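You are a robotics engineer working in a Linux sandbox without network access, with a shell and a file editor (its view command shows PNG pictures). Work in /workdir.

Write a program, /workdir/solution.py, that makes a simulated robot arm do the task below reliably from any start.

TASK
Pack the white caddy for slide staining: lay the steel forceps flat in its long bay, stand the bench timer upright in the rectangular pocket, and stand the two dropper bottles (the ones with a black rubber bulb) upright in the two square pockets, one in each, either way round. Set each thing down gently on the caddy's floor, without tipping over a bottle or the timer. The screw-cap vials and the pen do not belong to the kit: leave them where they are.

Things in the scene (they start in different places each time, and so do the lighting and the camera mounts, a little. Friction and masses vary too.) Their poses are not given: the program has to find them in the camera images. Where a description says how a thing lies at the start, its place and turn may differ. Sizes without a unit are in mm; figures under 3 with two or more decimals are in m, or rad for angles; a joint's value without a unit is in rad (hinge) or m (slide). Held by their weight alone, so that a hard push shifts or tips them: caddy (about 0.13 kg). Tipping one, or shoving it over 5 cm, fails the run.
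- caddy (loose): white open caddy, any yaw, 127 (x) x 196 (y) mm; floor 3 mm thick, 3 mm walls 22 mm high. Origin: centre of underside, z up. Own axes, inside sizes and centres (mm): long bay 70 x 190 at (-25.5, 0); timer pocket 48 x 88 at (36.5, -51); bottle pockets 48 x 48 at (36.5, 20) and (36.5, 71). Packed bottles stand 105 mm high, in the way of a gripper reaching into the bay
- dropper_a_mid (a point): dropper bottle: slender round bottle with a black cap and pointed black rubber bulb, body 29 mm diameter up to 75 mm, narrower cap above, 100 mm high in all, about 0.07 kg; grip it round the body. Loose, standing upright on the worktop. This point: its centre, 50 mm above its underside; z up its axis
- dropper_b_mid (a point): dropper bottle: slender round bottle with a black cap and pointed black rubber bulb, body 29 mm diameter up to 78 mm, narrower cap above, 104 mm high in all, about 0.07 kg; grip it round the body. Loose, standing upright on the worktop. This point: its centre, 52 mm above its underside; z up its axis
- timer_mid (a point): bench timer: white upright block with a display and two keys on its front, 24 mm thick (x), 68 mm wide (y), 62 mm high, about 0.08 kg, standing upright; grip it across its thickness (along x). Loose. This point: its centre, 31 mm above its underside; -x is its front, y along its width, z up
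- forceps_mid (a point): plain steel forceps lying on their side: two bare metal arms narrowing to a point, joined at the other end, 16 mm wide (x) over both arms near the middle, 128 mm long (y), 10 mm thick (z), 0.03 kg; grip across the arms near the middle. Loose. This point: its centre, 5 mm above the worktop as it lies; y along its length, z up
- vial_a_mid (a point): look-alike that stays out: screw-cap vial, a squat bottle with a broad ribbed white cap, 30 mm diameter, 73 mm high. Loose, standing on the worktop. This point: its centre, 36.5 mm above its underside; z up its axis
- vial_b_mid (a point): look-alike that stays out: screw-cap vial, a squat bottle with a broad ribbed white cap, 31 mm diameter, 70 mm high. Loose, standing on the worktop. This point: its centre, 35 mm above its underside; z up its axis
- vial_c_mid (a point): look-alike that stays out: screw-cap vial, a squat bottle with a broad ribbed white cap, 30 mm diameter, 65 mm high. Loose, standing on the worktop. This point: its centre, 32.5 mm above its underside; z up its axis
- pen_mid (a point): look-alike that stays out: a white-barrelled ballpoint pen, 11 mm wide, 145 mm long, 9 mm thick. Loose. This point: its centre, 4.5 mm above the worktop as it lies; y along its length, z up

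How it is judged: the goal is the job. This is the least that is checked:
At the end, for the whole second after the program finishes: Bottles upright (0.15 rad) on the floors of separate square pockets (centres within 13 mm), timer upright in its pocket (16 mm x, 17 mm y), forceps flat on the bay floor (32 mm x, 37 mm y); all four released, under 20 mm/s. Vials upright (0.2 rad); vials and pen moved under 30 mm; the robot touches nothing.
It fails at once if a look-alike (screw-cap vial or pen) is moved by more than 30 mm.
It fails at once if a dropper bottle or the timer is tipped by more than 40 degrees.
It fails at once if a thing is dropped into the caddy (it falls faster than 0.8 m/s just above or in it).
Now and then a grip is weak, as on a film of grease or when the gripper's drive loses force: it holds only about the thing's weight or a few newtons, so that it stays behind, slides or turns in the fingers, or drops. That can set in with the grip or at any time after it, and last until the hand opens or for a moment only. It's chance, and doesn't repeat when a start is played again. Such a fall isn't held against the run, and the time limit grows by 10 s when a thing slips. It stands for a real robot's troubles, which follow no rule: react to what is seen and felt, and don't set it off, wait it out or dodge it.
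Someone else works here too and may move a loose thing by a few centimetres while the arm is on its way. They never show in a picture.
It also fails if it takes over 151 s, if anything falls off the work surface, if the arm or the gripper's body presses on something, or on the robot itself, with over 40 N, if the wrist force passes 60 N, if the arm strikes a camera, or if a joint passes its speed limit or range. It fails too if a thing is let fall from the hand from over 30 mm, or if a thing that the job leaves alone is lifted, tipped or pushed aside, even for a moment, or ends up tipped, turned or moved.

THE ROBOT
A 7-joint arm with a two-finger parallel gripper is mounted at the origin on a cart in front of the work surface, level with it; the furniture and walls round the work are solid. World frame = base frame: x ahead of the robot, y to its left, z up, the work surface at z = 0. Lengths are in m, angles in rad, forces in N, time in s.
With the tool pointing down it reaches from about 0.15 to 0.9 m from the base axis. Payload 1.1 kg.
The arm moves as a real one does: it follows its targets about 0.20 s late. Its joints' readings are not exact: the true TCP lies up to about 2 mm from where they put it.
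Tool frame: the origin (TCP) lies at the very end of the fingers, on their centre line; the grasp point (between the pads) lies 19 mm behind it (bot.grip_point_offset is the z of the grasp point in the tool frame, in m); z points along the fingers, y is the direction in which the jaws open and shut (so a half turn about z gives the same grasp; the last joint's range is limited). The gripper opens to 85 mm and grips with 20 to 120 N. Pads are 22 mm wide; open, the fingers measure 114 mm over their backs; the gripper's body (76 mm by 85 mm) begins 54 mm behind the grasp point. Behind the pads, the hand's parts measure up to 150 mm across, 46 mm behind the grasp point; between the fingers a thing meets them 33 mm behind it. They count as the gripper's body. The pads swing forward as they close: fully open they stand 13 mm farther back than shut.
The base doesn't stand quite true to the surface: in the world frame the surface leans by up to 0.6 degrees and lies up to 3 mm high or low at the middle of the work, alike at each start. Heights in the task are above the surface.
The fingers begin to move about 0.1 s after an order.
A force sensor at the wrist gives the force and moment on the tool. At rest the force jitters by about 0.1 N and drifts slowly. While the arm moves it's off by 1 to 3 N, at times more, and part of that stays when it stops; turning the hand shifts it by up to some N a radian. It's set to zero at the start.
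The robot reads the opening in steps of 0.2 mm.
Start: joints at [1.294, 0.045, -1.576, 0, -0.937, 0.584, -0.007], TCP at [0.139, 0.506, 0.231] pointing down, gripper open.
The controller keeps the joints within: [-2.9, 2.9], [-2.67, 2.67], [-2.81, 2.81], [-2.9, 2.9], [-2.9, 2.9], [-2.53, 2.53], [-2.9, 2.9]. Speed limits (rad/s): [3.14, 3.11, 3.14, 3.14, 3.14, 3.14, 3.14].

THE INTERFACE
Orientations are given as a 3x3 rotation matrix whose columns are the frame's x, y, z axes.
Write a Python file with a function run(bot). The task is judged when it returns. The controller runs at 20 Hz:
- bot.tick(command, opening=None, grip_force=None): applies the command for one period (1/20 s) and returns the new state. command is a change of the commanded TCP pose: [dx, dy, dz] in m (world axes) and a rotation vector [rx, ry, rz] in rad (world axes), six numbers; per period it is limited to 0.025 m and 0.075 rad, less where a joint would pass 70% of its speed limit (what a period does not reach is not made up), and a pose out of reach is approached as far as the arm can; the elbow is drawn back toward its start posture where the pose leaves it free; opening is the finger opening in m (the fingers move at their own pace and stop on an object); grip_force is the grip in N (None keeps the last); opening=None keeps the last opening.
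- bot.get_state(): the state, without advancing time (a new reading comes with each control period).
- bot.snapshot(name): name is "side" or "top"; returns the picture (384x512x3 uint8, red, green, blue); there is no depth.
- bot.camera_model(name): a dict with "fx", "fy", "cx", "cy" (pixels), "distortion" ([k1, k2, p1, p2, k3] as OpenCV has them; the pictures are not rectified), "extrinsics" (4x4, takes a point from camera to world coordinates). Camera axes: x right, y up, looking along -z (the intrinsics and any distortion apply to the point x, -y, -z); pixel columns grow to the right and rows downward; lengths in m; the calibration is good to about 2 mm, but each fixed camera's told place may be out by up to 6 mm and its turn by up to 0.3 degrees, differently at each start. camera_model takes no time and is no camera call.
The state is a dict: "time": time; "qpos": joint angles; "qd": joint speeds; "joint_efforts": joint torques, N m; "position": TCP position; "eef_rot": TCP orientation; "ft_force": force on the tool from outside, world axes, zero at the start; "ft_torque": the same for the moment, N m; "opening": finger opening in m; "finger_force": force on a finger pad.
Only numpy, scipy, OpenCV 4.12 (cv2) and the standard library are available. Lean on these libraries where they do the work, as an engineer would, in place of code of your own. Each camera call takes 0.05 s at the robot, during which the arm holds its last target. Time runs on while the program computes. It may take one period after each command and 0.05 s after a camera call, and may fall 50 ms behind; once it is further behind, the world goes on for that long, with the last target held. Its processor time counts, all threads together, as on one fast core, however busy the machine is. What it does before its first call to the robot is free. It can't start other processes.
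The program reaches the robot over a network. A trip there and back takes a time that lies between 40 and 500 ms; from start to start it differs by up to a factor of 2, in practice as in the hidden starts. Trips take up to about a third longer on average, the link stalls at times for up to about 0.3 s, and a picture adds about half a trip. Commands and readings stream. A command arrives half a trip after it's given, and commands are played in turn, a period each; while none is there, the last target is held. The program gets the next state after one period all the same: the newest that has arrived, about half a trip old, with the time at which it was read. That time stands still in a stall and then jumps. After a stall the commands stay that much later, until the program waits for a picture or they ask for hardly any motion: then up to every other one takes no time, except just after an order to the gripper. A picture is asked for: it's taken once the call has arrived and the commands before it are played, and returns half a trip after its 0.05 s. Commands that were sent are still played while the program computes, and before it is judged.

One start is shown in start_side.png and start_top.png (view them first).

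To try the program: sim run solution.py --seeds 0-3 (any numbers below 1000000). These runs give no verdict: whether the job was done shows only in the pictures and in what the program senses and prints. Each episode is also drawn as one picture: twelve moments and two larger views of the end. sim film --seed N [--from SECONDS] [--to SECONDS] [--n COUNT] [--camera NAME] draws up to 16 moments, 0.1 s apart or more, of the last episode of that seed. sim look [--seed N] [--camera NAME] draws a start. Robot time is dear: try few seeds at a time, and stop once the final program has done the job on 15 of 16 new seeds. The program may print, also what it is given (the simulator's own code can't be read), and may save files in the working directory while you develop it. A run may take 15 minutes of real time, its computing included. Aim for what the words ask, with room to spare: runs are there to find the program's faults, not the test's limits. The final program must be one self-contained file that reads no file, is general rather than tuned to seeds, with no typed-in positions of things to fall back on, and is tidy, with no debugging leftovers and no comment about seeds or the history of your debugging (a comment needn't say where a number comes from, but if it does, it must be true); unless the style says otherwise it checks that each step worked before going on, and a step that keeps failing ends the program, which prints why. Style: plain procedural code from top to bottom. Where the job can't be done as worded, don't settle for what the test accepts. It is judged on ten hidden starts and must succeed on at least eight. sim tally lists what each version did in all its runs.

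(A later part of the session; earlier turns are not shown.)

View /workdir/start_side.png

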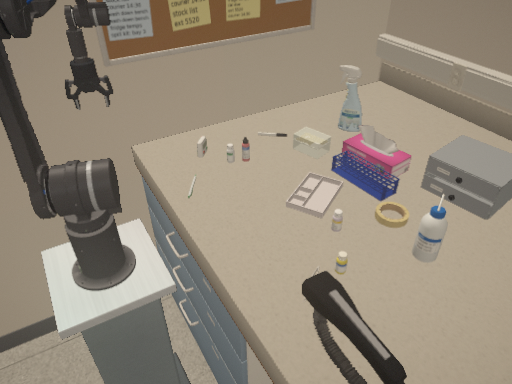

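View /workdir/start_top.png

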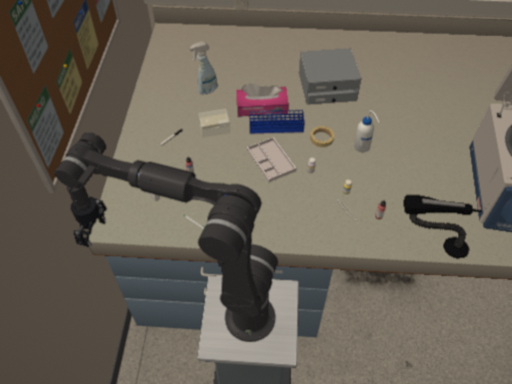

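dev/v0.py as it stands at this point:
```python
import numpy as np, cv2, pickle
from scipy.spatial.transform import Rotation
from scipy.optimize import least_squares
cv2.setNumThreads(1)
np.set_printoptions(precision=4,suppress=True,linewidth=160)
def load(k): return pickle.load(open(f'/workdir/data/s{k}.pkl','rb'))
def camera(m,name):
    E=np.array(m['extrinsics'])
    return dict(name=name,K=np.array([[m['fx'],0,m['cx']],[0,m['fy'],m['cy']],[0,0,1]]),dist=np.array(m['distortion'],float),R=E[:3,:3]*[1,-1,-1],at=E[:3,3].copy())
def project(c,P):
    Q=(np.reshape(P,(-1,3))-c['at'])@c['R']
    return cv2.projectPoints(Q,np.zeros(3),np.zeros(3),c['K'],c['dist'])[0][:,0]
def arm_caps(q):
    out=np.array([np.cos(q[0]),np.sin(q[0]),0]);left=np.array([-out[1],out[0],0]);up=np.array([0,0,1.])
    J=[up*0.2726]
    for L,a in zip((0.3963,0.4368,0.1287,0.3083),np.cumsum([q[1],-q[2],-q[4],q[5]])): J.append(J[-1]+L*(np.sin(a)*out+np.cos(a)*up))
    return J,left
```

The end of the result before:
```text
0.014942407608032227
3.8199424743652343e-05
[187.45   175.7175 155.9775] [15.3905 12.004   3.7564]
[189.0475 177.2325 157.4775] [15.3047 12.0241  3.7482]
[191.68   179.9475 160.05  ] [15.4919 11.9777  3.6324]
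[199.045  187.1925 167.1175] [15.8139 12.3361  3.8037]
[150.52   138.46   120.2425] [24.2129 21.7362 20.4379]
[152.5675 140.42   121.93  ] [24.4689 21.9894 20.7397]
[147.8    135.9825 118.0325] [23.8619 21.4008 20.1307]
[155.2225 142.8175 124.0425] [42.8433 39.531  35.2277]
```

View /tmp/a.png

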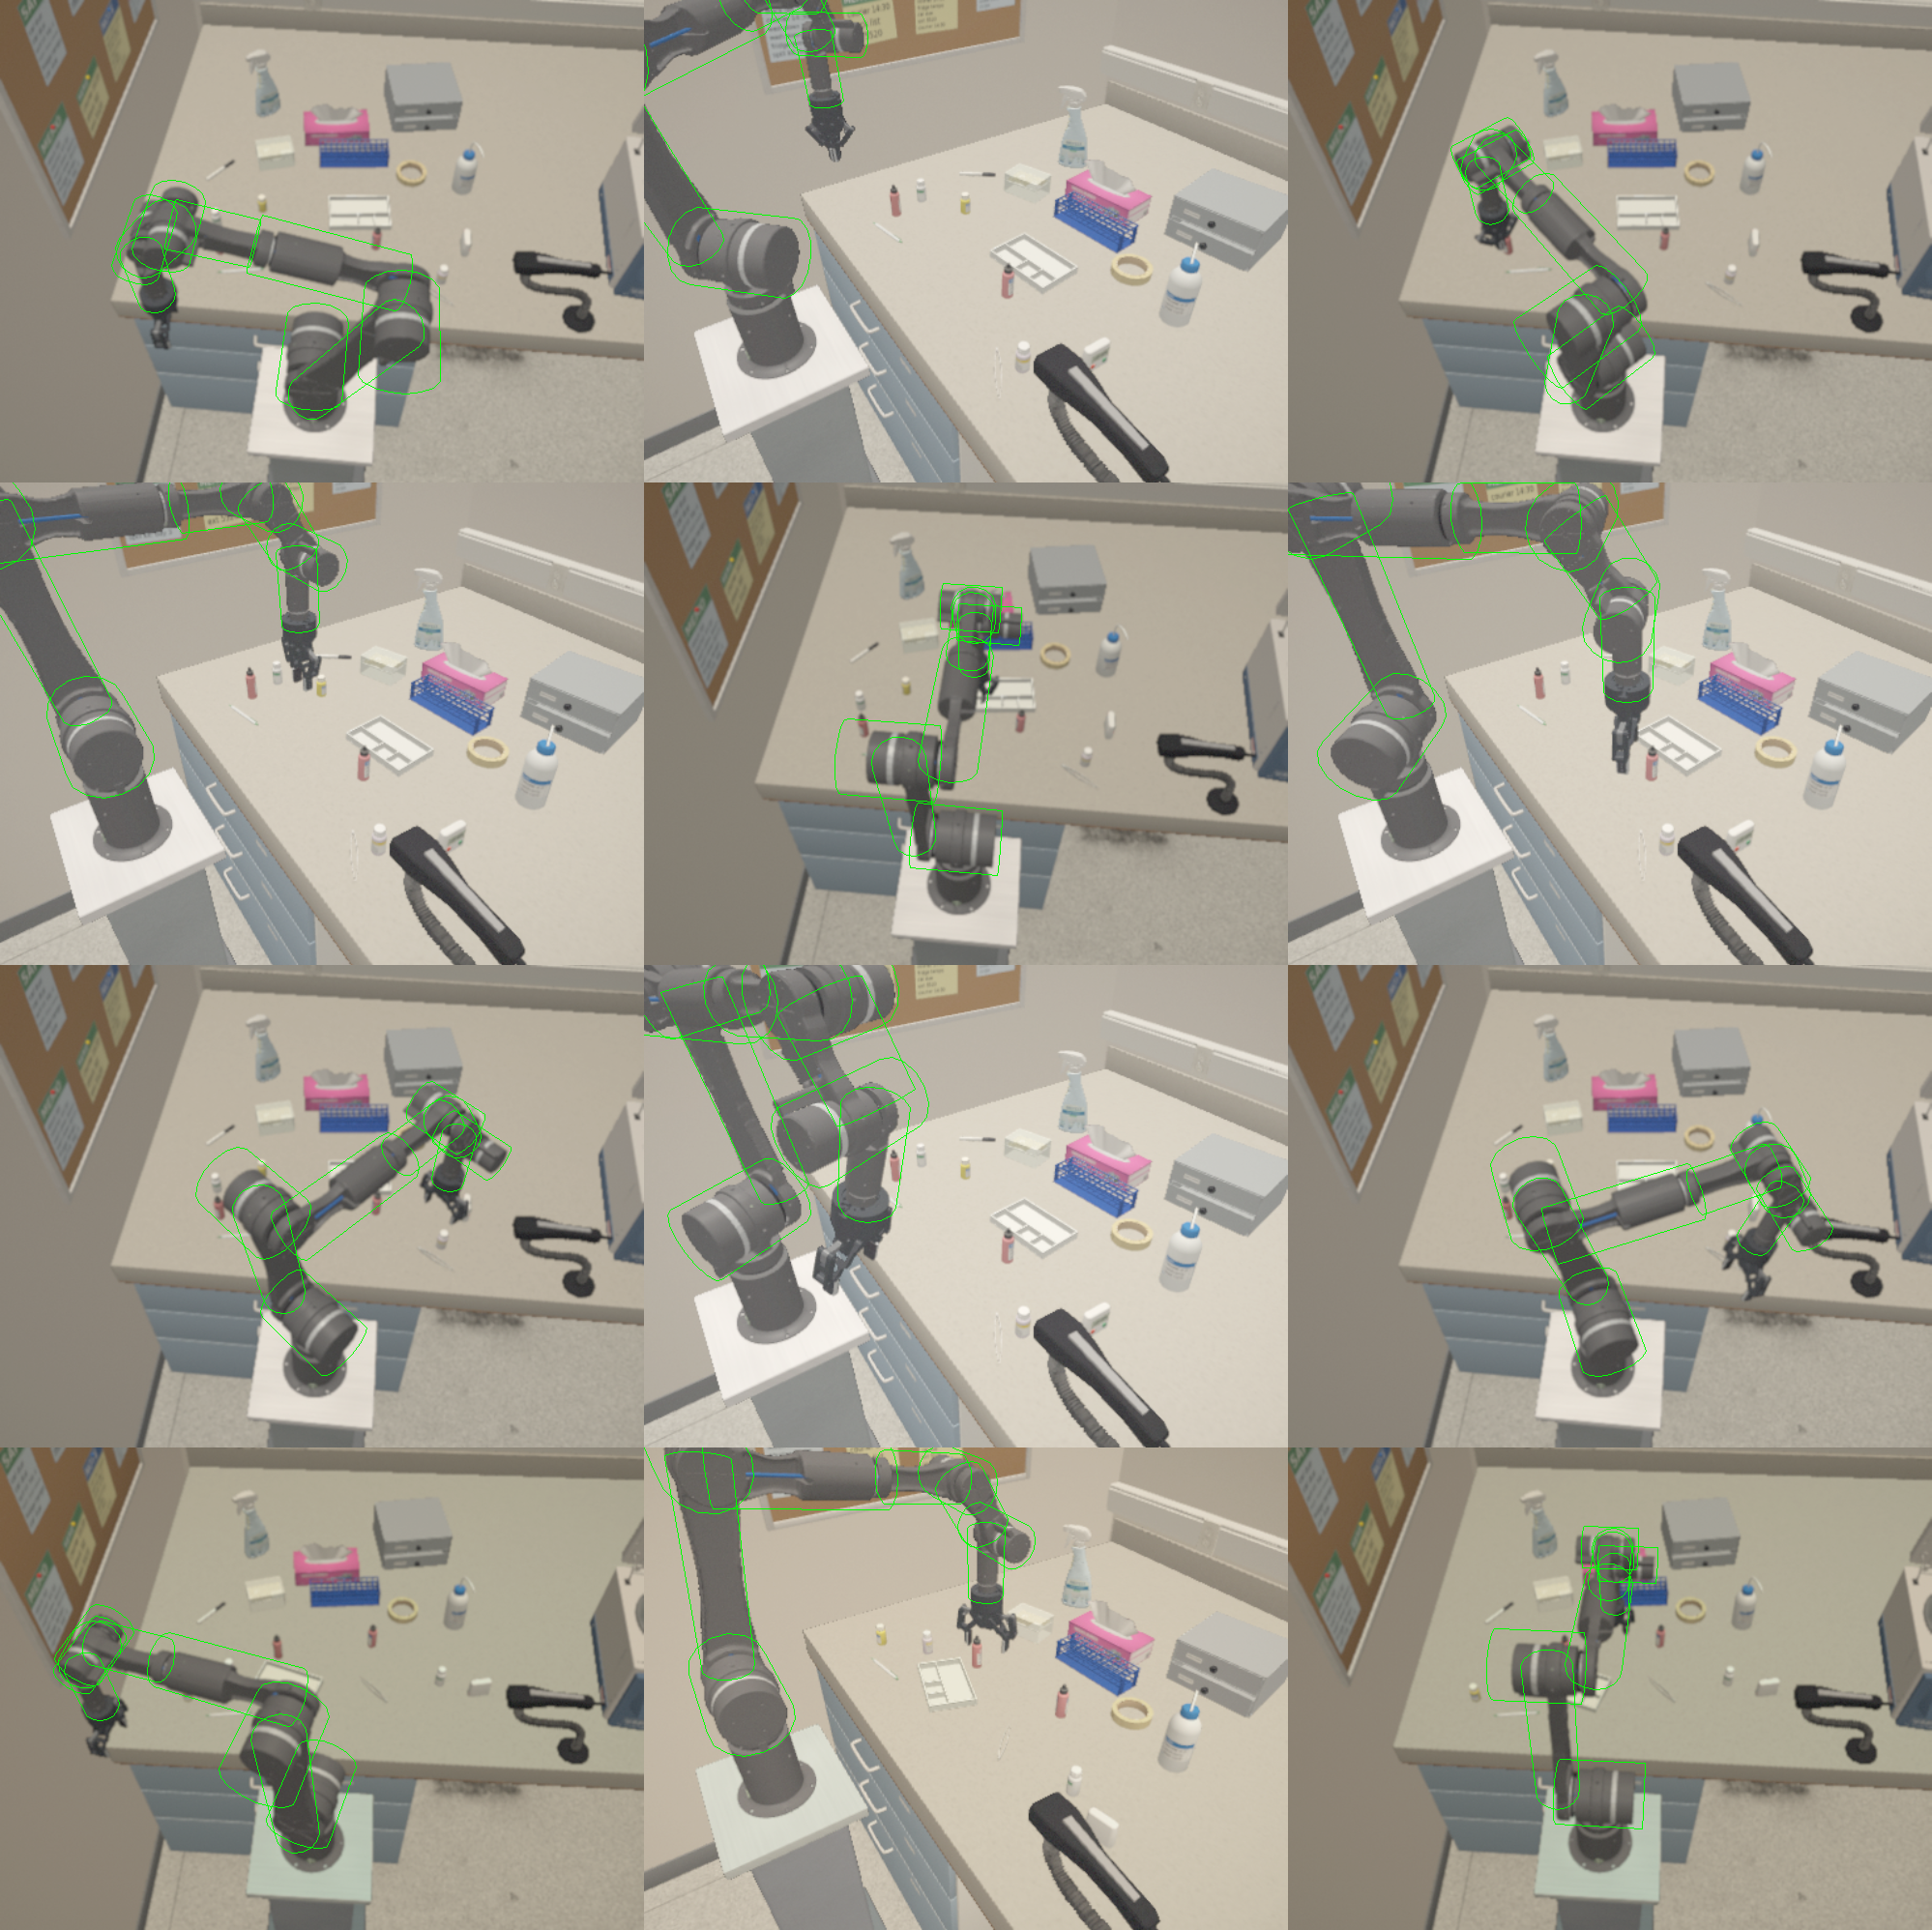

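```bash
cd /workdir/dev; cat > cover.py <<'E'
from v0 import *
import itertools
from scipy.optimize import minimize
D=load(0);cams=[camera(D['cam'][n],n) for n in('side','top')]
q0=D['img'][0][2]['qpos']
def ik(p):
    az=np.arctan2(p[1],p[0]);r=np.hypot(*p[:2])
    def Q(v): return np.array([az,v[0],v[1],0,v[2],v[3],0])
    def con(v):
        J,_=arm_caps(Q(v));return np.r_[np.hypot(*J[4][:2])-r,J[4][2]-p[2],v[0]-v[1]-v[2]+v[3]-np.pi]
    v0=q0[[1,2,4,5]];return Q(minimize(lambda v:np.sum((v-v0)**2),v0,constraints={'type':'eq','fun':con}).x)
print(ik([.45,0,.22]),ik([.56,0,.16]),D['img'][4][2]['qpos'])
CAP=[(0,0,-.10,0,0,.10,.075),(0,0,.09,0,1,.09,.055),(1,0,-.01,1,0,.155,.06),(1,0,.0,1,.65,0,.05),(1,.65,0,1,1,0,.04),(2,0,-.05,2,0,.07,.05),(2,0,0,2,1,0,.045),(3,0,-.11,3,0,.04,.045),(3,0,0,3,1,0,.05)]
def mask(c,q,caps):
    J,left=arm_caps(q);m=np.zeros((384,512),np.uint8)
    for j,a,sa,_,b,sb,r in caps:
        A=J[j]+a*(J[j+1]-J[j])+sa*left;B=J[j]+b*(J[j+1]-J[j])+sb*left
        d=(B-A)/np.linalg.norm(B-A);e=np.cross(d,[.3,.5,.8]);e/=np.linalg.norm(e);f=np.cross(d,e);t=np.linspace(0,6.28,16)[:,None]
        ring=r*(np.cos(t)*e+np.sin(t)*f)
        cv2.fillConvexPoly(m,cv2.convexHull((project(c,np.r_[A+ring,B+ring])).astype(np.int32)),1)
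    return cv2.dilate(m,np.ones((7,7)))
G=np.array([[x,y,0.02] for x in np.arange(.3,.7,.02) for y in np.arange(-.44,.5,.02)]);U=project(cams[1],G).astype(int)
P=[(x,y,.16) for x in (.1,.2,.3,.4,.5,.6,.68) for y in np.arange(-.3,.45,.1) if np.hypot(x,y)>.29]
M={};V={}
for p in P:
    q=ik(p);M[p]=mask(cams[1],q,CAP)[U[:,1],U[:,0]]>0
    u=project(cams[1],np.array(p)+[0,0,.04])[0].astype(int);V[p]=not mask(cams[1],q,CAP[:-1])[u[1],u[0]]
m0=mask(cams[1],q0,CAP)[U[:,1],U[:,0]]>0
for k in (3,4):
  R=sorted(((np.logical_and.reduce([m0]+[M[p] for p in c]).mean(),c) for c in itertools.combinations(P,k) if sum(V[p] for p in c)>=k-1 ),key=lambda a:a[0])
  for r,c in R[:12]: print(round(r,4),np.array(c)[:,:2].round(2).tolist(),[V[p] for p in c])
E
python3 cover.py
```

```text
[ 0.     -0.1274 -1.7576  0.     -0.9881  0.5233  0.    ] [ 0.      0.1709 -1.5911  0.     -0.8613  0.5183  0.    ] [-0.0053  0.17   -1.5909  0.0001 -0.8609  0.5196 -0.6062]
0.0 [[0.1, 0.4], [0.3, 0.0], [0.6, 0.4]] [True, False, True]
0.0 [[0.1, 0.4], [0.3, 0.0], [0.68, 0.4]] [True, False, True]
0.0 [[0.2, 0.3], [0.3, 0.0], [0.6, 0.4]] [True, False, True]
0.0 [[0.2, 0.3], [0.3, 0.0], [0.68, 0.4]] [True, False, True]
0.0 [[0.3, -0.1], [0.3, 0.2], [0.6, 0.4]] [True, True, True]
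0.0 [[0.3, -0.1], [0.3, 0.2], [0.68, 0.4]] [True, True, True]
0.0 [[0.3, 0.0], [0.3, 0.2], [0.6, 0.4]] [False, True, True]
0.0 [[0.3, 0.0], [0.3, 0.2], [0.68, 0.4]] [False, True, True]
0.0011 [[0.1, 0.3], [0.3, 0.0], [0.6, 0.4]] [True, False, True]
0.0011 [[0.1, 0.3], [0.3, 0.0], [0.68, 0.4]] [True, False, True]
0.0011 [[0.2, 0.3], [0.3, -0.1], [0.6, 0.4]] [True, True, True]
0.0011 [[0.2, 0.3], [0.3, -0.1], [0.68, 0.4]] [True, True, True]
0.0 [[0.1, -0.3], [0.1, 0.4], [0.3, 0.0], [0.6, 0.4]] [True, True, False, True]
0.0 [[0.1, -0.3], [0.1, 0.4], [0.3, 0.0], [0.68, 0.4]] [True, True, False, True]
0.0 [[0.1, -0.3], [0.2, 0.3], [0.3, 0.0], [0.6, 0.4]] [True, True, False, True]
0.0 [[0.1, -0.3], [0.2, 0.3], [0.3, 0.0], [0.68, 0.4]] [True, True, False, True]
0.0 [[0.1, -0.3], [0.3, -0.1], [0.3, 0.2], [0.6, 0.4]] [True, True, True, True]
0.0 [[0.1, -0.3], [0.3, -0.1], [0.3, 0.2], [0.68, 0.4]] [True, True, True, True]
0.0 [[0.1, -0.3], [0.3, 0.0], [0.3, 0.2], [0.6, 0.4]] [True, False, True, True]
0.0 [[0.1, -0.3], [0.3, 0.0], [0.3, 0.2], [0.68, 0.4]] [True, False, True, True]
0.0 [[0.1, 0.3], [0.1, 0.4], [0.3, 0.0], [0.6, 0.4]] [True, True, False, True]
0.0 [[0.1, 0.3], [0.1, 0.4], [0.3, 0.0], [0.68, 0.4]] [True, True, False, True]
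0.0 [[0.1, 0.3], [0.2, 0.3], [0.3, 0.0], [0.6, 0.4]] [True, True, False, True]
0.0 [[0.1, 0.3], [0.2, 0.3], [0.3, 0.0], [0.68, 0.4]] [True, True, False, True]
```

```bash
cd /workdir/dev; cat > eng.py <<'E'
import itertools
import cv2
import numpy as np
from scipy.optimize import least_squares
from scipy.spatial.transform import Rotation
cv2.setNumThreads(1)
UP = np.array([0.0, 0.0, 1.0])
BLUR = {"side": 0.5, "top": 0.9}
AREA = (0.27, 0.73, -0.52, 0.56)
SURFACE=np.array([0.,0,0])
def surface(p): return SURFACE @ [1, p[0], p[1]]

def box(x0, x1, y0, y1, z0, z1):
    return np.array(list(itertools.product((x0, x1), (y0, y1), (z0, z1))), float)

def cone(r0, z0, r1, z1):
    a = np.linspace(0, 2 * np.pi, 16, endpoint=False)
    return np.vstack([np.c_[r * np.cos(a), r * np.sin(a), np.full(16, z)] for r, z in ((r0, z0), (r1, z1))])

def read_camera(model):
    pose = np.array(model["extrinsics"], float)
    return {"K": np.array([[model["fx"], 0, model["cx"]], [0, model["fy"], model["cy"]], [0, 0, 1.0]]),
            "dist": np.array(model["distortion"], float), "R": pose[:3, :3] * [1, -1, -1], "at": pose[:3, 3]}

def project(cam, points):
    local = (np.reshape(points, (-1, 3)) - cam["at"]) @ cam["R"]
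    return cv2.projectPoints(local, np.zeros(3), np.zeros(3), cam["K"], cam["dist"])[0][:, 0]

def paint(cam, parts, roi=(0, 0, 512, 384), zoom=1):
    parts = sorted(parts, key=lambda part: (round(part[1][:, 2].max(), 4), -np.linalg.norm(part[1].mean(0) - cam["at"])))
    pixels = (project(cam, np.vstack([p for _, p in parts])) - roi[:2] + 0.5) * zoom - 0.5
    pixels = np.round(np.clip(pixels, -2e4, 2e4) * 16).astype(np.int32)
    image = np.zeros(((roi[3] - roi[1]) * zoom, (roi[2] - roi[0]) * zoom), np.uint8)
    first = 0
    for label, points in parts:
        cv2.fillConvexPoly(image, cv2.convexHull(pixels[first:first + len(points)]), label, shift=4)
        first += len(points)
    return image

def outline(cam, parts, margin):
    disc = cv2.getStructuringElement(cv2.MORPH_ELLIPSE, (2 * margin + 1,) * 2)
    return cv2.dilate(paint(cam, parts), disc) > 0

ARM = [(0, 0, -.10, 0, .10, .075), (0, 0, .09, 1, .09, .055), (1, 0, -.01, 0, .155, .06), (1, 0, 0, .65, 0, .05),
       (1, .65, 0, 1, 0, .04), (2, 0, -.05, 0, .07, .05), (2, 0, 0, 1, 0, .045), (3, 0, -.11, 0, .04, .045), (3, 0, 0, .5, 0, .035)]
def arm_parts(q):
    out = np.array([np.cos(q[0]), np.sin(q[0]), 0])
    left = np.cross(UP, out)
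    pitch = np.cumsum([q[1], -q[2], -q[4], q[5]])[:, None]
    links = np.array([[0.3963], [0.4368], [0.1287], [0.3083]]) * (np.sin(pitch) * out + np.cos(pitch) * UP)
    joints = np.cumsum(np.vstack([0.2726 * UP, links]), axis=0)
    parts = []
    for i, a, a_left, b, b_left, radius in ARM:
        start, axis = joints[i] + a * links[i] + a_left * left, (b - a) * links[i] + (b_left - a_left) * left
        turn = Rotation.align_vectors([axis], [UP])[0]
        parts.append((1, start + turn.apply(cone(radius, 0, radius, np.linalg.norm(axis)))))
    return parts

H=dict(r1=42,z0=-168,z1=-150,r2=38,z2=-118,bx=19,by=37,z3=-88,sx=19,fx=13,cx=13,dy=62,dz=-114,t=6,pt=7,tip=0,ft=14)
def hand_parts(state,H=H):
    gap = 500 * state["opening"]
    y = gap + 7.5
    z = -101.7 + np.sqrt(57.5 ** 2 - (y - 13.2) ** 2)
    swing = 0.8 * (1 - gap / 42.7)
    knuckle = np.array([30.6, -107.7]) + np.array([[np.cos(swing), -np.sin(swing)], [np.sin(swing), np.cos(swing)]]) @ [H['dy']-30.6, H['dz']+107.7]
    t=H['t']
    def link(a, b, w):
        return np.vstack([box(-w, w, p[0] - t*dy, p[0] + t*dy, p[1] - t*dz, p[1] + t*dz) for p in (a, b) for dy,dz in((1,.4),(.4,1))])
    finger = [(1, link((13.2, -101.7), (y, z), H['sx'])), (2, link((30.6, -107.7), knuckle, 6)),
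              (1, link(knuckle, (y + 18, z - 6.5), H['cx'])), (1, link((y + 18, z - 6.5), (y, z), H['fx'])),
              (3, np.r_[box(-11, 11, gap, gap + H['pt'], z + 7, z + 44.5+H['tip']), box(-11, 11, gap, gap + H['ft'], z, z + 7)])]
    parts = [(1, cone(H['r1'], H['z0'], H['r1'], H['z1'])), (1, np.r_[cone(H['r2'], H['z1'], H['r2'], H['z2']), box(-H['bx'], H['bx'], -H['by'], H['by'], -105, -100),box(-H['bx'], H['bx'], -20, 20, -105, H['z3'])]),(4,cone(24,-230,24,H['z0']))]
    parts += finger + [(label, p * [1, -1, 1]) for label, p in finger]
    return [(label, state["position"] + p @ np.transpose(state["eef_rot"]) / 1000) for label, p in parts]

def make_view(name, cam, picture, state):
    x0, x1, y0, y1 = AREA
    arm = outline(cam, arm_parts(state["qpos"]), 5)
    robot = arm | outline(cam, hand_parts(state), 5)
    area = paint(cam, [(1, box(x0, x1, y0, y1, 0, 0))]) > 0
    rows, cols = np.nonzero((area & ~robot)[::3, ::3])
    colours = picture[3 * rows, 3 * cols].astype(np.float32)
    terms = np.polynomial.polynomial.polyvander2d((3 * rows - 192) / 200, (3 * cols - 256) / 200, (2, 2))
    plain = np.abs(colours / np.median(colours, axis=0) - 1).max(1) < 0.15
    for limit in (0.06, 0.03, 0.03):
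        coef = np.linalg.lstsq(terms[plain], colours[plain], rcond=None)[0]
        plain = np.abs(colours / (terms @ coef) - 1).max(1) < limit
    v, u = (np.polynomial.polynomial.polyvander((np.arange(n) - n / 2) / 200, 2) for n in picture.shape[:2])
    worktop = np.dstack([v @ c.reshape(3, 3) @ u.T for c in coef.T])
    typical = np.median(colours, axis=0)
    image = (picture / np.clip(worktop, 0.8 * typical, 1.2 * typical) - 1).astype(np.float32)
    dark = (image.max(2) < -0.5).astype(np.uint8)
    lamp = cv2.morphologyEx(dark * ~robot, cv2.MORPH_OPEN, np.ones((9, 9)))
    lamp = cv2.dilate(cv2.morphologyEx(lamp, cv2.MORPH_CLOSE, np.ones((21, 21))), np.ones((7, 7))) > 0
    return {"name": name, "cam": cam, "image": image, "seen": ~robot & ~lamp, "arm": arm, "state": state}

def merge(views):
    weight = np.array([v["seen"] for v in views], np.float32)[..., None]
    image = np.sum(weight * [v["image"] for v in views], axis=0) / np.maximum(weight.sum(0), 1)
    return dict(views[-1], image=image, seen=weight.any(0)[..., 0])

def window(cam, parts, margin):
    pixels = project(cam, np.vstack([p for _, p in parts]))
    low = np.clip(pixels.min(0) - margin, 0, [508, 380]).astype(int)
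    high = np.clip(pixels.max(0) + margin + 1, low + 4, [512, 384]).astype(int)
    return (*low, *high)

def mismatch(view, roi, parts, full=False):
    cut = np.s_[roi[1]:roi[3], roi[0]:roi[2]]
    seen = view["seen"][cut]
    labels = paint(view["cam"], parts, roi, 4)
    cover = np.dstack([cv2.resize((labels == k).astype(np.float32), seen.shape[::-1], interpolation=cv2.INTER_AREA)
                       for k in sorted({k for k, _ in parts})])
    cover = cv2.GaussianBlur(cover, (5, 5), BLUR[view["name"]]).reshape(cover.shape)[seen]
    actual = view["image"][cut][seen]
    if "behind" in view:
        actual = actual - view["behind"][cut][seen] * (1 - cover.sum(1, keepdims=True))
    colours = np.linalg.solve(cover.T @ cover + 0.05 * np.eye(cover.shape[1]), cover.T @ actual)
    if full:
        o=np.zeros(seen.shape+(3,));o[seen]=view["image"][cut][seen]-(actual - cover @ colours);return o,colours
    return (actual - cover @ colours).ravel()
def soften(r,s=0.08):
    return r/ (1+(r/s)**2)**0.25

def fit(shape, start, step, views, margin=5):
    start, step = np.array(start, float), np.array(step, float)
    rois = [window(v["cam"], shape(start), margin) for v in views]
    def residual(u):
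        parts = shape(start + u * step)
        return soften(np.concatenate([mismatch(v, roi, parts) for v, roi in zip(views, rois)]))
    def slopes(u):
        return np.column_stack([(residual(u + d) - residual(u - d)) / 2 for d in np.eye(len(u))])
    best = least_squares(residual, np.zeros(len(start)), slopes, max_nfev=9, ftol=2e-3, x_scale=3.0)
    plain = np.concatenate([(v["image"] - v.get("behind", 0))[b:d, a:c][v["seen"][b:d, a:c]].ravel() for v, (a, b, c, d) in zip(views, rois)])
    return start + best.x * step, np.sum(soften(plain) ** 2) - 2 * best.cost, 2*best.cost

def hand_view(view, backdrop):
    return dict(view, behind=backdrop["image"], seen=backdrop["seen"] & ~view["arm"])

def hand_shift(view, H=H):
    cam, parts = view["cam"], hand_parts(view["state"],H)
    across = cam["R"][:, :2]
    shape=lambda s: [(k, p + across @ s) for k, p in parts]
    shift, gain, cost = fit(shape, (0, 0), (0.004, 0.004), [view], 8)
    shift, gain, cost = fit(shape, shift, (0.0015, 0.0015), [view], 4)
    return across @ shift, gain, cost
E
cat > handfit.py <<'E'
from v0 import load
from eng import *
import time,pickle
np.set_printoptions(precision=2,suppress=True,linewidth=160)
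HV=[]
for k in range(10):
    D=load(k)
    for n in ('side','top'):
        cam=read_camera(D['cam'][n]);t=time.time()
        V=[make_view(n,cam,im,s) for m,im,s in D['img'] if m==n];B=merge(V);t1=time.time()
        for i,v in enumerate(V):
            if n=='top' and i==2: continue
            hv=hand_view(v,B);sh,g,c=hand_shift(hv);HV.append([hv,sh]);print(k,n,i,sh@cam['R']*1000,round(g),round(c))
        print(t1-t,time.time()-t1)
H=dict(H);keys=list(H)
for it in range(2):
    rois=[window(v['cam'],[(k,p+s) for k,p in hand_parts(v['state'],H)],4) for v,s in HV]
    def res(x):
        h=dict(zip(keys,x));return np.r_[soften(np.concatenate([mismatch(v,r,[(k,p+s) for k,p in hand_parts(v['state'],h)]) for (v,s),r in zip(HV,rois)])),0.05*(x-x0)]
    x0=np.array([H[k] for k in keys],float)
    r=least_squares(res,x0,lambda x:np.column_stack([(res(x+d)-res(x-d))/2 for d in np.eye(len(x))]),max_nfev=8,x_scale=2.)
    H=dict(zip(keys,r.x.round(1).tolist()));print(H,r.cost)
    for h in HV: h[1]=hand_shift(h[0],H)[0]
T=[]
for v,s in HV[7:14]:
    u=project(v['cam'],v['state']['position'])[0].astype(int);roi=(u[0]-32,u[1]-55,u[0]+32,u[1]+15)
    o,c=mismatch(v,roi,[(k,p+s) for k,p in hand_parts(v['state'],H)],True);a=v['image'][roi[1]:roi[3],roi[0]:roi[2]]
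    T.append(np.vstack([a,o,(a-o)*(o!=0)]))
cv2.imwrite('/tmp/a.png',cv2.resize(np.clip((np.hstack(T)+1)*170,0,255).astype('uint8')[...,::-1],None,fx=4,fy=4,interpolation=0))
print(np.array([s@v['cam']['R']*1000 for v,s in HV]).reshape(10,7,3)[...,:2].reshape(10,14))
E
export OMP_NUM_THREADS=1 OPENBLAS_NUM_THREADS=1; time python3 handfit.py | tail -40
```

View /tmp/a.png

```text
0.07226204872131348 0.08703851699829102
7 side 0 [-4.99  0.33 -0.  ] 68 20
7 side 1 [-5.41 -1.73 -0.  ] 58 20
7 side 2 [-5.44 -0.83 -0.  ] 89 24
7 side 3 [-4.78 -2.81 -0.  ] 145 45
0.07476329803466797 0.14735984802246094
7 top 0 [-5.47 -0.2  -0.  ] 34 12
7 top 1 [-3.46 -1.95 -0.  ] 56 14
7 top 3 [-3.46 -4.8  -0.  ] 46 14
0.07145142555236816 0.09911561012268066
8 side 0 [3.71 2.85 0.  ] 62 18
8 side 1 [3.31 0.78 0.  ] 49 16
8 side 2 [3.02 2.04 0.  ] 100 24
8 side 3 [2.56 1.04 0.  ] 153 40
0.08112859725952148 0.16894245147705078
8 top 0 [ 1.11 -2.03  0.  ] 40 12
8 top 1 [ 3.6  -2.49  0.  ] 55 13
8 top 3 [ 3.87 -2.67  0.  ] 51 13
0.07910799980163574 0.08921122550964355
9 side 0 [-6.56  2.25  0.  ] 61 17
9 side 1 [-7.26  0.33 -0.  ] 50 16
9 side 2 [-6.59  1.22 -0.  ] 95 27
9 side 3 [-5.34 -0.45 -0.  ] 133 40
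0.07964587211608887 0.17290759086608887
9 top 0 [-1.47 -9.46 -0.  ] 28 10
9 top 1 [ 1.45 -9.19  0.  ] 44 10
9 top 3 [ 0.17 -9.44 -0.  ] 40 12
0.07370114326477051 0.09855437278747559
{'r1': 37.4, 'z0': -168.0, 'z1': -151.7, 'r2': 36.6, 'z2': -115.8, 'bx': 14.1, 'by': 33.2, 'z3': -77.0, 'sx': 15.3, 'fx': 7.9, 'cx': 12.7, 'dy': 62.6, 'dz': -110.1, 't': 4.6, 'pt': 9.7, 'tip': -2.9, 'ft': 11.8} 468.764430941358
{'r1': 36.7, 'z0': -168.0, 'z1': -151.4, 'r2': 36.5, 'z2': -117.7, 'bx': 12.6, 'by': 34.0, 'z3': -75.9, 'sx': 14.8, 'fx': 7.4, 'cx': 12.6, 'dy': 62.6, 'dz': -109.9, 't': 4.6, 'pt': 9.8, 'tip': -3.3, 'ft': 11.7} 444.2141996355994
[[-0.83  1.44 -2.    2.12 -2.98  3.06 -2.89  1.53  2.65 -6.69  4.09 -5.21  2.92 -3.74]
 [ 6.01  2.95  4.55  2.96  3.85  3.07  3.15  1.93 -8.61  2.42 -7.72  2.78 -8.48  4.33]
 [-0.73 -4.55 -1.5  -6.18 -1.8  -6.06 -0.87 -5.82 -2.48 -8.47 -0.95 -9.   -0.94 -7.33]
 [ 6.13  5.82  3.74  4.09  2.19  2.52  1.47  0.04  3.08  0.26  3.83  0.63  3.49 -1.84]
 [-0.74  3.01 -0.72  3.44  0.06  3.68  0.7   3.53 -0.94  2.94  0.88  4.61 -1.14  6.98]
 [-3.68 -2.32 -3.58 -3.01 -2.85 -2.16 -2.11 -1.83  2.38 -2.13  3.74 -0.95  2.48  0.46]
 [ 4.52 -5.02  2.76 -6.17  1.95 -6.64  1.13 -6.47 -3.52  0.51 -3.4   0.31 -2.48 -2.54]
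 [-5.1  -0.98 -5.54 -1.46 -5.52 -1.35 -4.88 -1.92 -4.29  0.77 -3.84 -0.52 -3.39 -2.89]
 [ 3.54  2.34  3.23  1.64  3.09  1.79  2.62  1.47  2.71 -1.32  3.92 -0.8   3.86 -1.1 ]
 [-6.86  1.35 -7.32  0.97 -6.72  1.53 -5.69  0.38  0.04 -8.8   1.31 -8.2   0.31 -7.82]]

real	0m47.744s
user	0m45.672s
sys	0m1.953s
```

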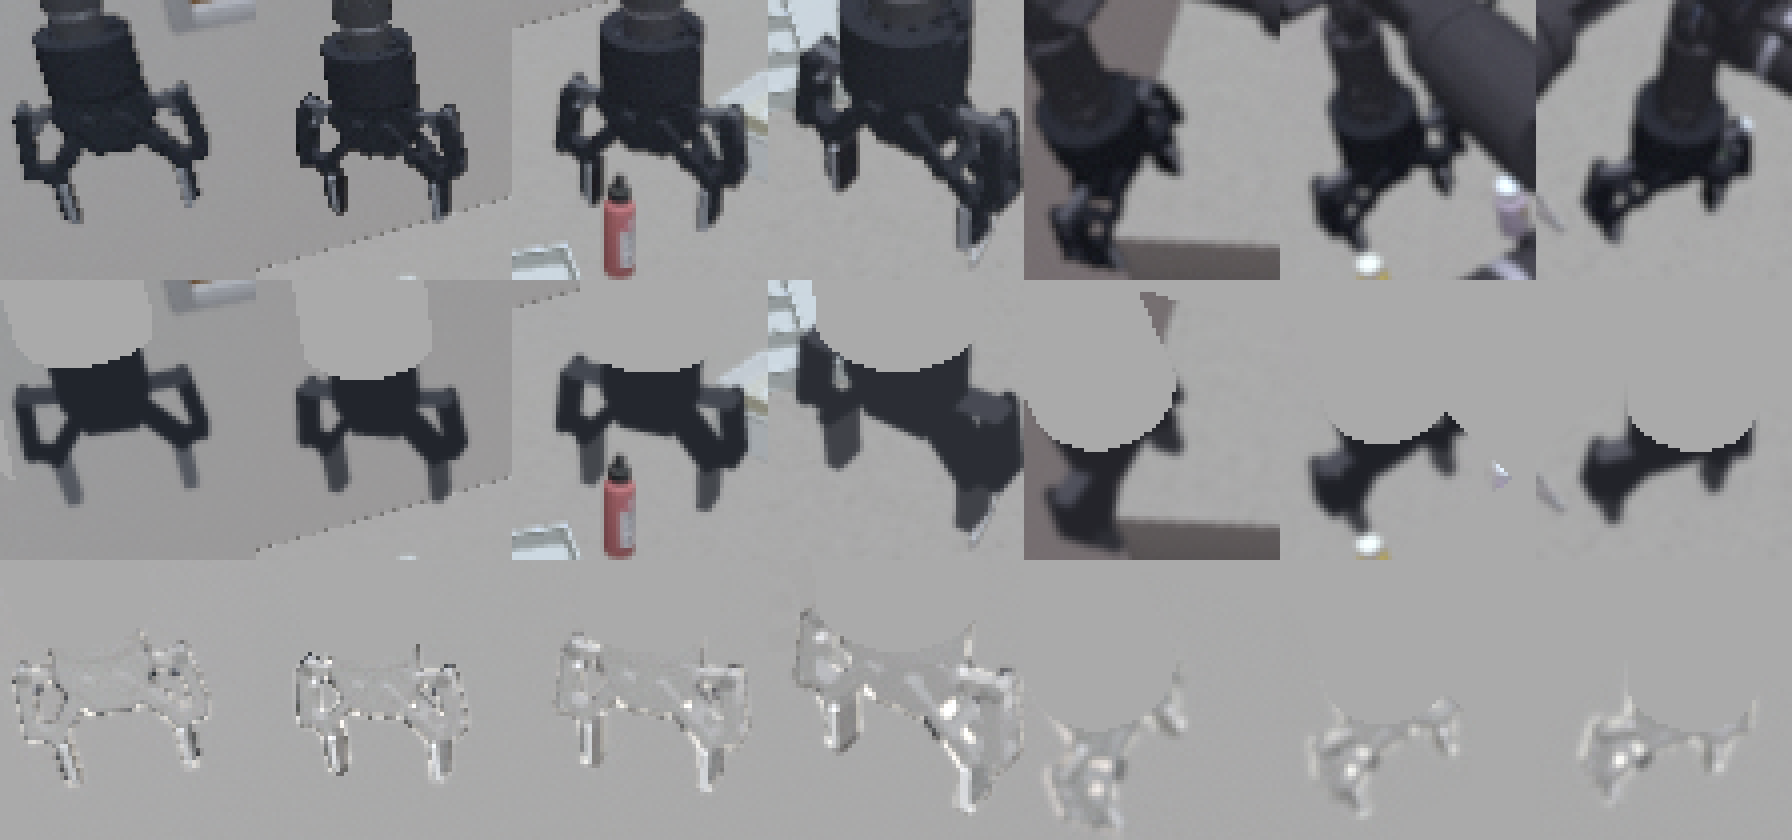

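```bash
cd /workdir/dev; sed -i "s/^H=dict.*/H={'r1': 36.7, 'z0': -168.0, 'z1': -151.4, 'r2': 36.5, 'z2': -117.7, 'bx': 12.6, 'by': 34.0, 'z3': -75.9, 'sx': 14.8, 'fx': 7.4, 'cx': 12.6, 'dy': 62.6, 'dz': -109.9, 't': 4.6, 'pt': 9.8, 'tip': -3.3, 'ft': 11.7}/" eng.py
cat >> eng.py <<'E'

def calibrate(cam, views):
    backdrop = merge(views)
    points, pixels = [], []
    for view in views:
        shift, gain, cost = hand_shift(hand_view(view, backdrop))
        if gain > 15 and gain > 1.5 * cost:
            points.append(view["state"]["position"] + 0.05 * UP)
            pixels.append(project(cam, points[-1] + shift)[0])
    def moved(x):
        return dict(cam, at=cam["at"] + 0.004 * x[:3], R=Rotation.from_rotvec(0.003 * x[3:]).as_matrix() @ cam["R"])
    best = least_squares(lambda x: np.r_[(project(moved(x), points) - pixels).ravel() / 0.25, x], np.zeros(6), loss="soft_l1", f_scale=2)
    cam.update(moved(best.x))
    return best.fun

POCKETS = {"bay": (-25.5, 0, 70, 190), "timer": (36.5, -51, 48, 88), "inner": (36.5, 20, 48, 48), "outer": (36.5, 71, 48, 48)}
def sides(x0, x1, y0, y1, z0, z1, labels):
    return [(labels[0], box(x, x, y0, y1, z0, z1)) for x in (x0, x1)] + [(labels[1], box(x0, x1, y, y, z0, z1)) for y in (y0, y1)]
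def caddy_model():
    parts = [(1, box(-63, 63, -98, 98, 3, 3))] + sides(-63.5, 63.5, -98, 98, 0, 22, (2, 3))
    for x, y, w, l in POCKETS.values():
        x0, x1, y0, y1 = x - w / 2, x + w / 2, y - l / 2, y + l / 2
        parts += sides(x0, x1, y0, y1, 3, 22, (2, 3))
        parts += [(1, box(a, a + 3, y0 - 3, y1 + 3, 22.3, 22.3)) for a in (x0 - 3, x1)]
        parts += [(1, box(x0, x1, b, b + 3, 22.3, 22.3)) for b in (y0 - 3, y1)]
    return parts
FP=[(-64, 1.5, 4), (-35, 6, 5), (0, 7.3, 5), (35, 6, 5), (64, 1.5, 4)]
def forceps_model(FP=FP):
    parts = []
    for side in (-1, 1):
        for ends in zip(FP, FP[1:]):
            parts.append((1, np.vstack([box(side * x - .7, side * x + .7, y, y, 5 - h, 5 + h) for y, x, h in ends])))
            parts.append((2, np.vstack([box(side * x - .7, side * x + .7, y, y, 5.3 + h, 5.3 + h) for y, x, h in ends])))
    return parts
MODELS = {
    "caddy": caddy_model(),
    "bottle": [(1, cone(14.5, 0, 14.5, 10)), (2, cone(14.5, 10, 14.5, 48)), (3, cone(14.5, 48, 14.5, 60)), (1, cone(14.5, 60, 14.5, 72)), (4, cone(14.5, 72, 10, 77)),
               (5, cone(9.5, 77, 9.5, 89)), (5, cone(6, 89, 3, 102))],
    "timer": sides(-12, 12, -33, 33, 0, 61, (1, 2)) + [(3, box(-11.5, 11.5, -33, 33, 61.5, 61.5))],
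    "vial": [(1, cone(15, 0, 15, 28)), (2, cone(15, 28, 15, 38)), (3, cone(15, 38, 15, 48)), (4, cone(15, 48, 11, 55)), (5, cone(12, 56, 12, 68)), (6, cone(12, 69, 12, 69))],
    "pen": [(1, box(-4, 4, -64, 64, 1, 6)), (2, box(-3, 3, -64, 64, 8, 8)), (3, box(-2, 2, 64, 72, 3, 7)), (3, box(-2, 2, -72, -64, 3, 7))],
    "forceps": forceps_model()}
def spin(yaw): return Rotation.from_rotvec(yaw * UP).as_matrix()
def parts_of(kind, pose):
    turn = spin(pose[2]).T / 1000
    origin = np.array([pose[0], pose[1], surface(pose)])
    return [(label, origin + p @ turn) for label, p in MODELS[kind]]

CELL = 0.003
# kind: height of telltale, width, length, yaw range
TELLTALE = {"caddy": (0.012, 0.120, 0.190), "bottle": (0.087, 0.012, 0.012), "timer": (0.062, 0.022, 0.066),
            "vial": (0.068, 0.02, 0.02), "pen": (0.006, 0.008, 0.135), "forceps": (0.005, 0.014, 0.120)}
def candidates(kind, views, area, count):
    height, width, length = TELLTALE[kind]
    xs, ys = np.arange(area[0] - 0.06, area[1] + 0.06, CELL), np.arange(area[2] - 0.06, area[3] + 0.06, CELL)
    x, y = np.meshgrid(xs, ys, indexing="ij")
    def flatten(view, image, z):
        pixels = project(view["cam"], np.dstack([x, y, z + surface((x, y))])).astype(np.float32).reshape(*x.shape, 2)
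        return cv2.remap(np.dstack([image * view["seen"], view["seen"]]).astype(np.float32), pixels, None, cv2.INTER_LINEAR)
    total = 0
    for view in views:
        image = view["image"]
        if kind == "bottle":
            flat = flatten(view, np.clip(-image.max(2), 0, 0.6), height)
            flat[..., 0] *= flatten(view, np.clip((image[..., 0] - image[..., 1]) / 0.2, 0, 1), 0.066)[..., 0]
        elif kind == "forceps":
            flat = flatten(view, np.clip(np.abs(image.mean(2)) - 0.015, 0, 0.08), height)
        else:
            flat = flatten(view, np.clip(image.mean(2), 0, 0.25), height)
        total = total + flat
    rim = 0.012
    reach = int(np.hypot(width / 2 + rim, length / 2 + rim) / CELL) + 1
    u, v = CELL * np.mgrid[-reach:reach + 1, -reach:reach + 1]
    yaws = [0.0] if width == length else np.arange(0, np.pi, np.pi / (12 if kind == "timer" else 24))
    scores = []
    for yaw in yaws:
        outside = np.maximum(np.abs(u * np.cos(yaw) + v * np.sin(yaw)) - width / 2, np.abs(v * np.cos(yaw) - u * np.sin(yaw)) - length / 2)
        core, ring = np.clip(0.5 - outside / CELL, 0, 1), (outside > CELL) & (outside < rim)
        inner, outer = (cv2.filter2D(total, -1, (k / k.sum()).astype(np.float32)) for k in (core, ring))
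        scores.append(inner[..., 0] / (inner[..., 1] + 0.3) - outer[..., 0] / (outer[..., 1] + 0.3))
    score, turn = np.max(scores, axis=0), np.argmax(scores, axis=0)
    score[(x < area[0]) | (x > area[1]) | (y < area[2]) | (y > area[3])] = -1
    poses = []
    for _ in range(count):
        i, j = np.unravel_index(score.argmax(), score.shape)
        poses.append((xs[i], ys[j], yaws[turn[i, j]]))
        score[np.hypot(x - xs[i], y - ys[j]) < max(0.025, length / 3)] = -1
    return poses

def refine(kind, pose, views):
    _, width, length = TELLTALE[kind]
    if width == length:
        xy, gain, cost = fit(lambda p: parts_of(kind, (*p, 0)), pose[:2], (0.0015, 0.0015), views)
        pose = np.r_[xy, 0]
    else:
        pose, gain, cost = fit(lambda p: parts_of(kind, p), pose, (0.0015, 0.0015, 0.004 / length), views)
    return {"kind": kind, "pose": pose, "gain": gain, "cost": cost}

def without(views, things):
    parts = [part for t in things for part in parts_of(t["kind"], t["pose"])]
    return [dict(v, seen=v["seen"] & ~outline(v["cam"], parts, 2)) for v in views] if parts else views

def find(kind, views, area, count):
    poses = candidates(kind, views, area, count)
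    if kind == "caddy":
        poses += [(x, y, yaw + np.pi) for x, y, yaw in poses]
    return sorted((refine(kind, pose, views) for pose in poses), key=lambda t: -t["gain"])
E
cat > det.py <<'E'
from v0 import load
from eng import *
import time,pickle,sys
np.set_printoptions(precision=3,suppress=True,linewidth=160)
def one(k):
    D=load(k);views=[];t=time.process_time();out=[]
    for n in ('side','top'):
        cam=read_camera(D['cam'][n])
        V=[make_view(n,cam,im,s) for m,im,s in D['img'] if m==n];r=calibrate(cam,V);views.append(merge(V))
    things=[]
    for kind,n,c in (('caddy',1,1),('bottle',2,3),('timer',1,3),('vial',3,4),('pen',1,2),('forceps',1,3)):
        F=find(kind,without(views,things),AREA,c);things+=F[:n];out.append(kind+' '+' '.join('%.1f/%.1f'%(f['gain'],f['cost']) for f in F))
    dt=time.process_time()-t;dd=[]
    for th in things:
        vs=without(views,[o for o in things if o is not th]);th.update(refine(th['kind'],th['pose'],vs))
        a,b=[refine(th['kind'],th['pose'],[v]) for v in vs];dd.append((a['pose']-b['pose'])*[1000,1000,57])
    T=[]
    for v,(x0,y0) in zip(views,((150,110),(120,100))):
        im=cv2.resize(np.clip((v['image']*v['seen'][...,None]+1)*150,0,255).astype('uint8')[y0:y0+(220 if y0==110 else 160),x0:x0+280,::-1],None,fx=2.3,fy=2.3)
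        for th in things:
            P=np.vstack([p for _,p in parts_of(th['kind'],th['pose'])]);u=((project(v['cam'],P)-[x0,y0]+.5)*2.3).astype(np.int32)
            cv2.polylines(im,[cv2.convexHull(u)],True,{'forceps':(0,0,255),'timer':(255,0,0)}.get(th['kind'],(0,200,0)))
        T.append(im)
    print(k,round(dt,1),' | '.join(out),flush=True)
    return np.vstack(T),things,dd,views
from multiprocessing import Pool
R=Pool(4).map(one,range(20));pickle.dump(R,open('/tmp/R.pkl','wb'))
for j in range(0,18,6): cv2.imwrite(f'/tmp/d{j//6}.png',np.vstack([np.hstack([r[0] for r in R[i:i+3]]) for i in (j,j+3)]))
dd=np.array([r[2] for r in R]);print(np.median(dd,0),1.48*np.median(abs(dd-np.median(dd,0)),0))
P=np.array([[t['pose'] for t in r[1]] for r in R]);print(P.min(0),P.max(0))
E
export OMP_NUM_THREADS=1 OPENBLAS_NUM_THREADS=1; time python3 det.py
```

View /tmp/d0.png

```text
multiprocessing.pool.RemoteTraceback: 
"""
Traceback (most recent call last):
  File "/workdir/dev/det.py", line 12, in one
    F=find(kind,without(views,things),AREA,c);things+=F[:n];out.append(kind+' '+' '.join('%.1f/%.1f'%(f['gain'],f['cost']) for f in F))
  File "/workdir/dev/eng.py", line 250, in find
    poses = candidates(kind, views, area, count)
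  File "/workdir/dev/eng.py", line 215, in candidates
    flat = flatten(view, np.clip(image.mean(2), 0, 0.25), height)
  File "/workdir/dev/eng.py", line 204, in flatten
    pixels = project(view["cam"], np.dstack([x, y, z + surface((x, y))])).astype(np.float32).reshape(*x.shape, 2)
                                                       ~~~~~~~^^^^^^^^
  File "/workdir/dev/eng.py", line 11, in surface
    def surface(p): return SURFACE @ [1, p[0], p[1]]
                           ~~~~~~~~^~~~~~~~~~~~~~~~~
ValueError: setting an array element with a sequence. The requested array has an inhomogeneous shape after 1 dimensions. The detected shape was (3,) + inhomogeneous part.
"""

The above exception was the direct cause of the following exception:

Traceback (most recent call last):
  File "/workdir/dev/det.py", line 27, in <module>
    R=Pool(4).map(one,range(20));pickle.dump(R,open('/tmp/R.pkl','wb'))
ValueError: setting an array element with a sequence. The requested array has an inhomogeneous shape after 1 dimensions. The detected shape was (3,) + inhomogeneous part.

real	0m2.066s
user	0m5.155s
sys	0m0.369s
```

```text
The path /tmp/d0.png does not exist. Please provide a valid path.
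```

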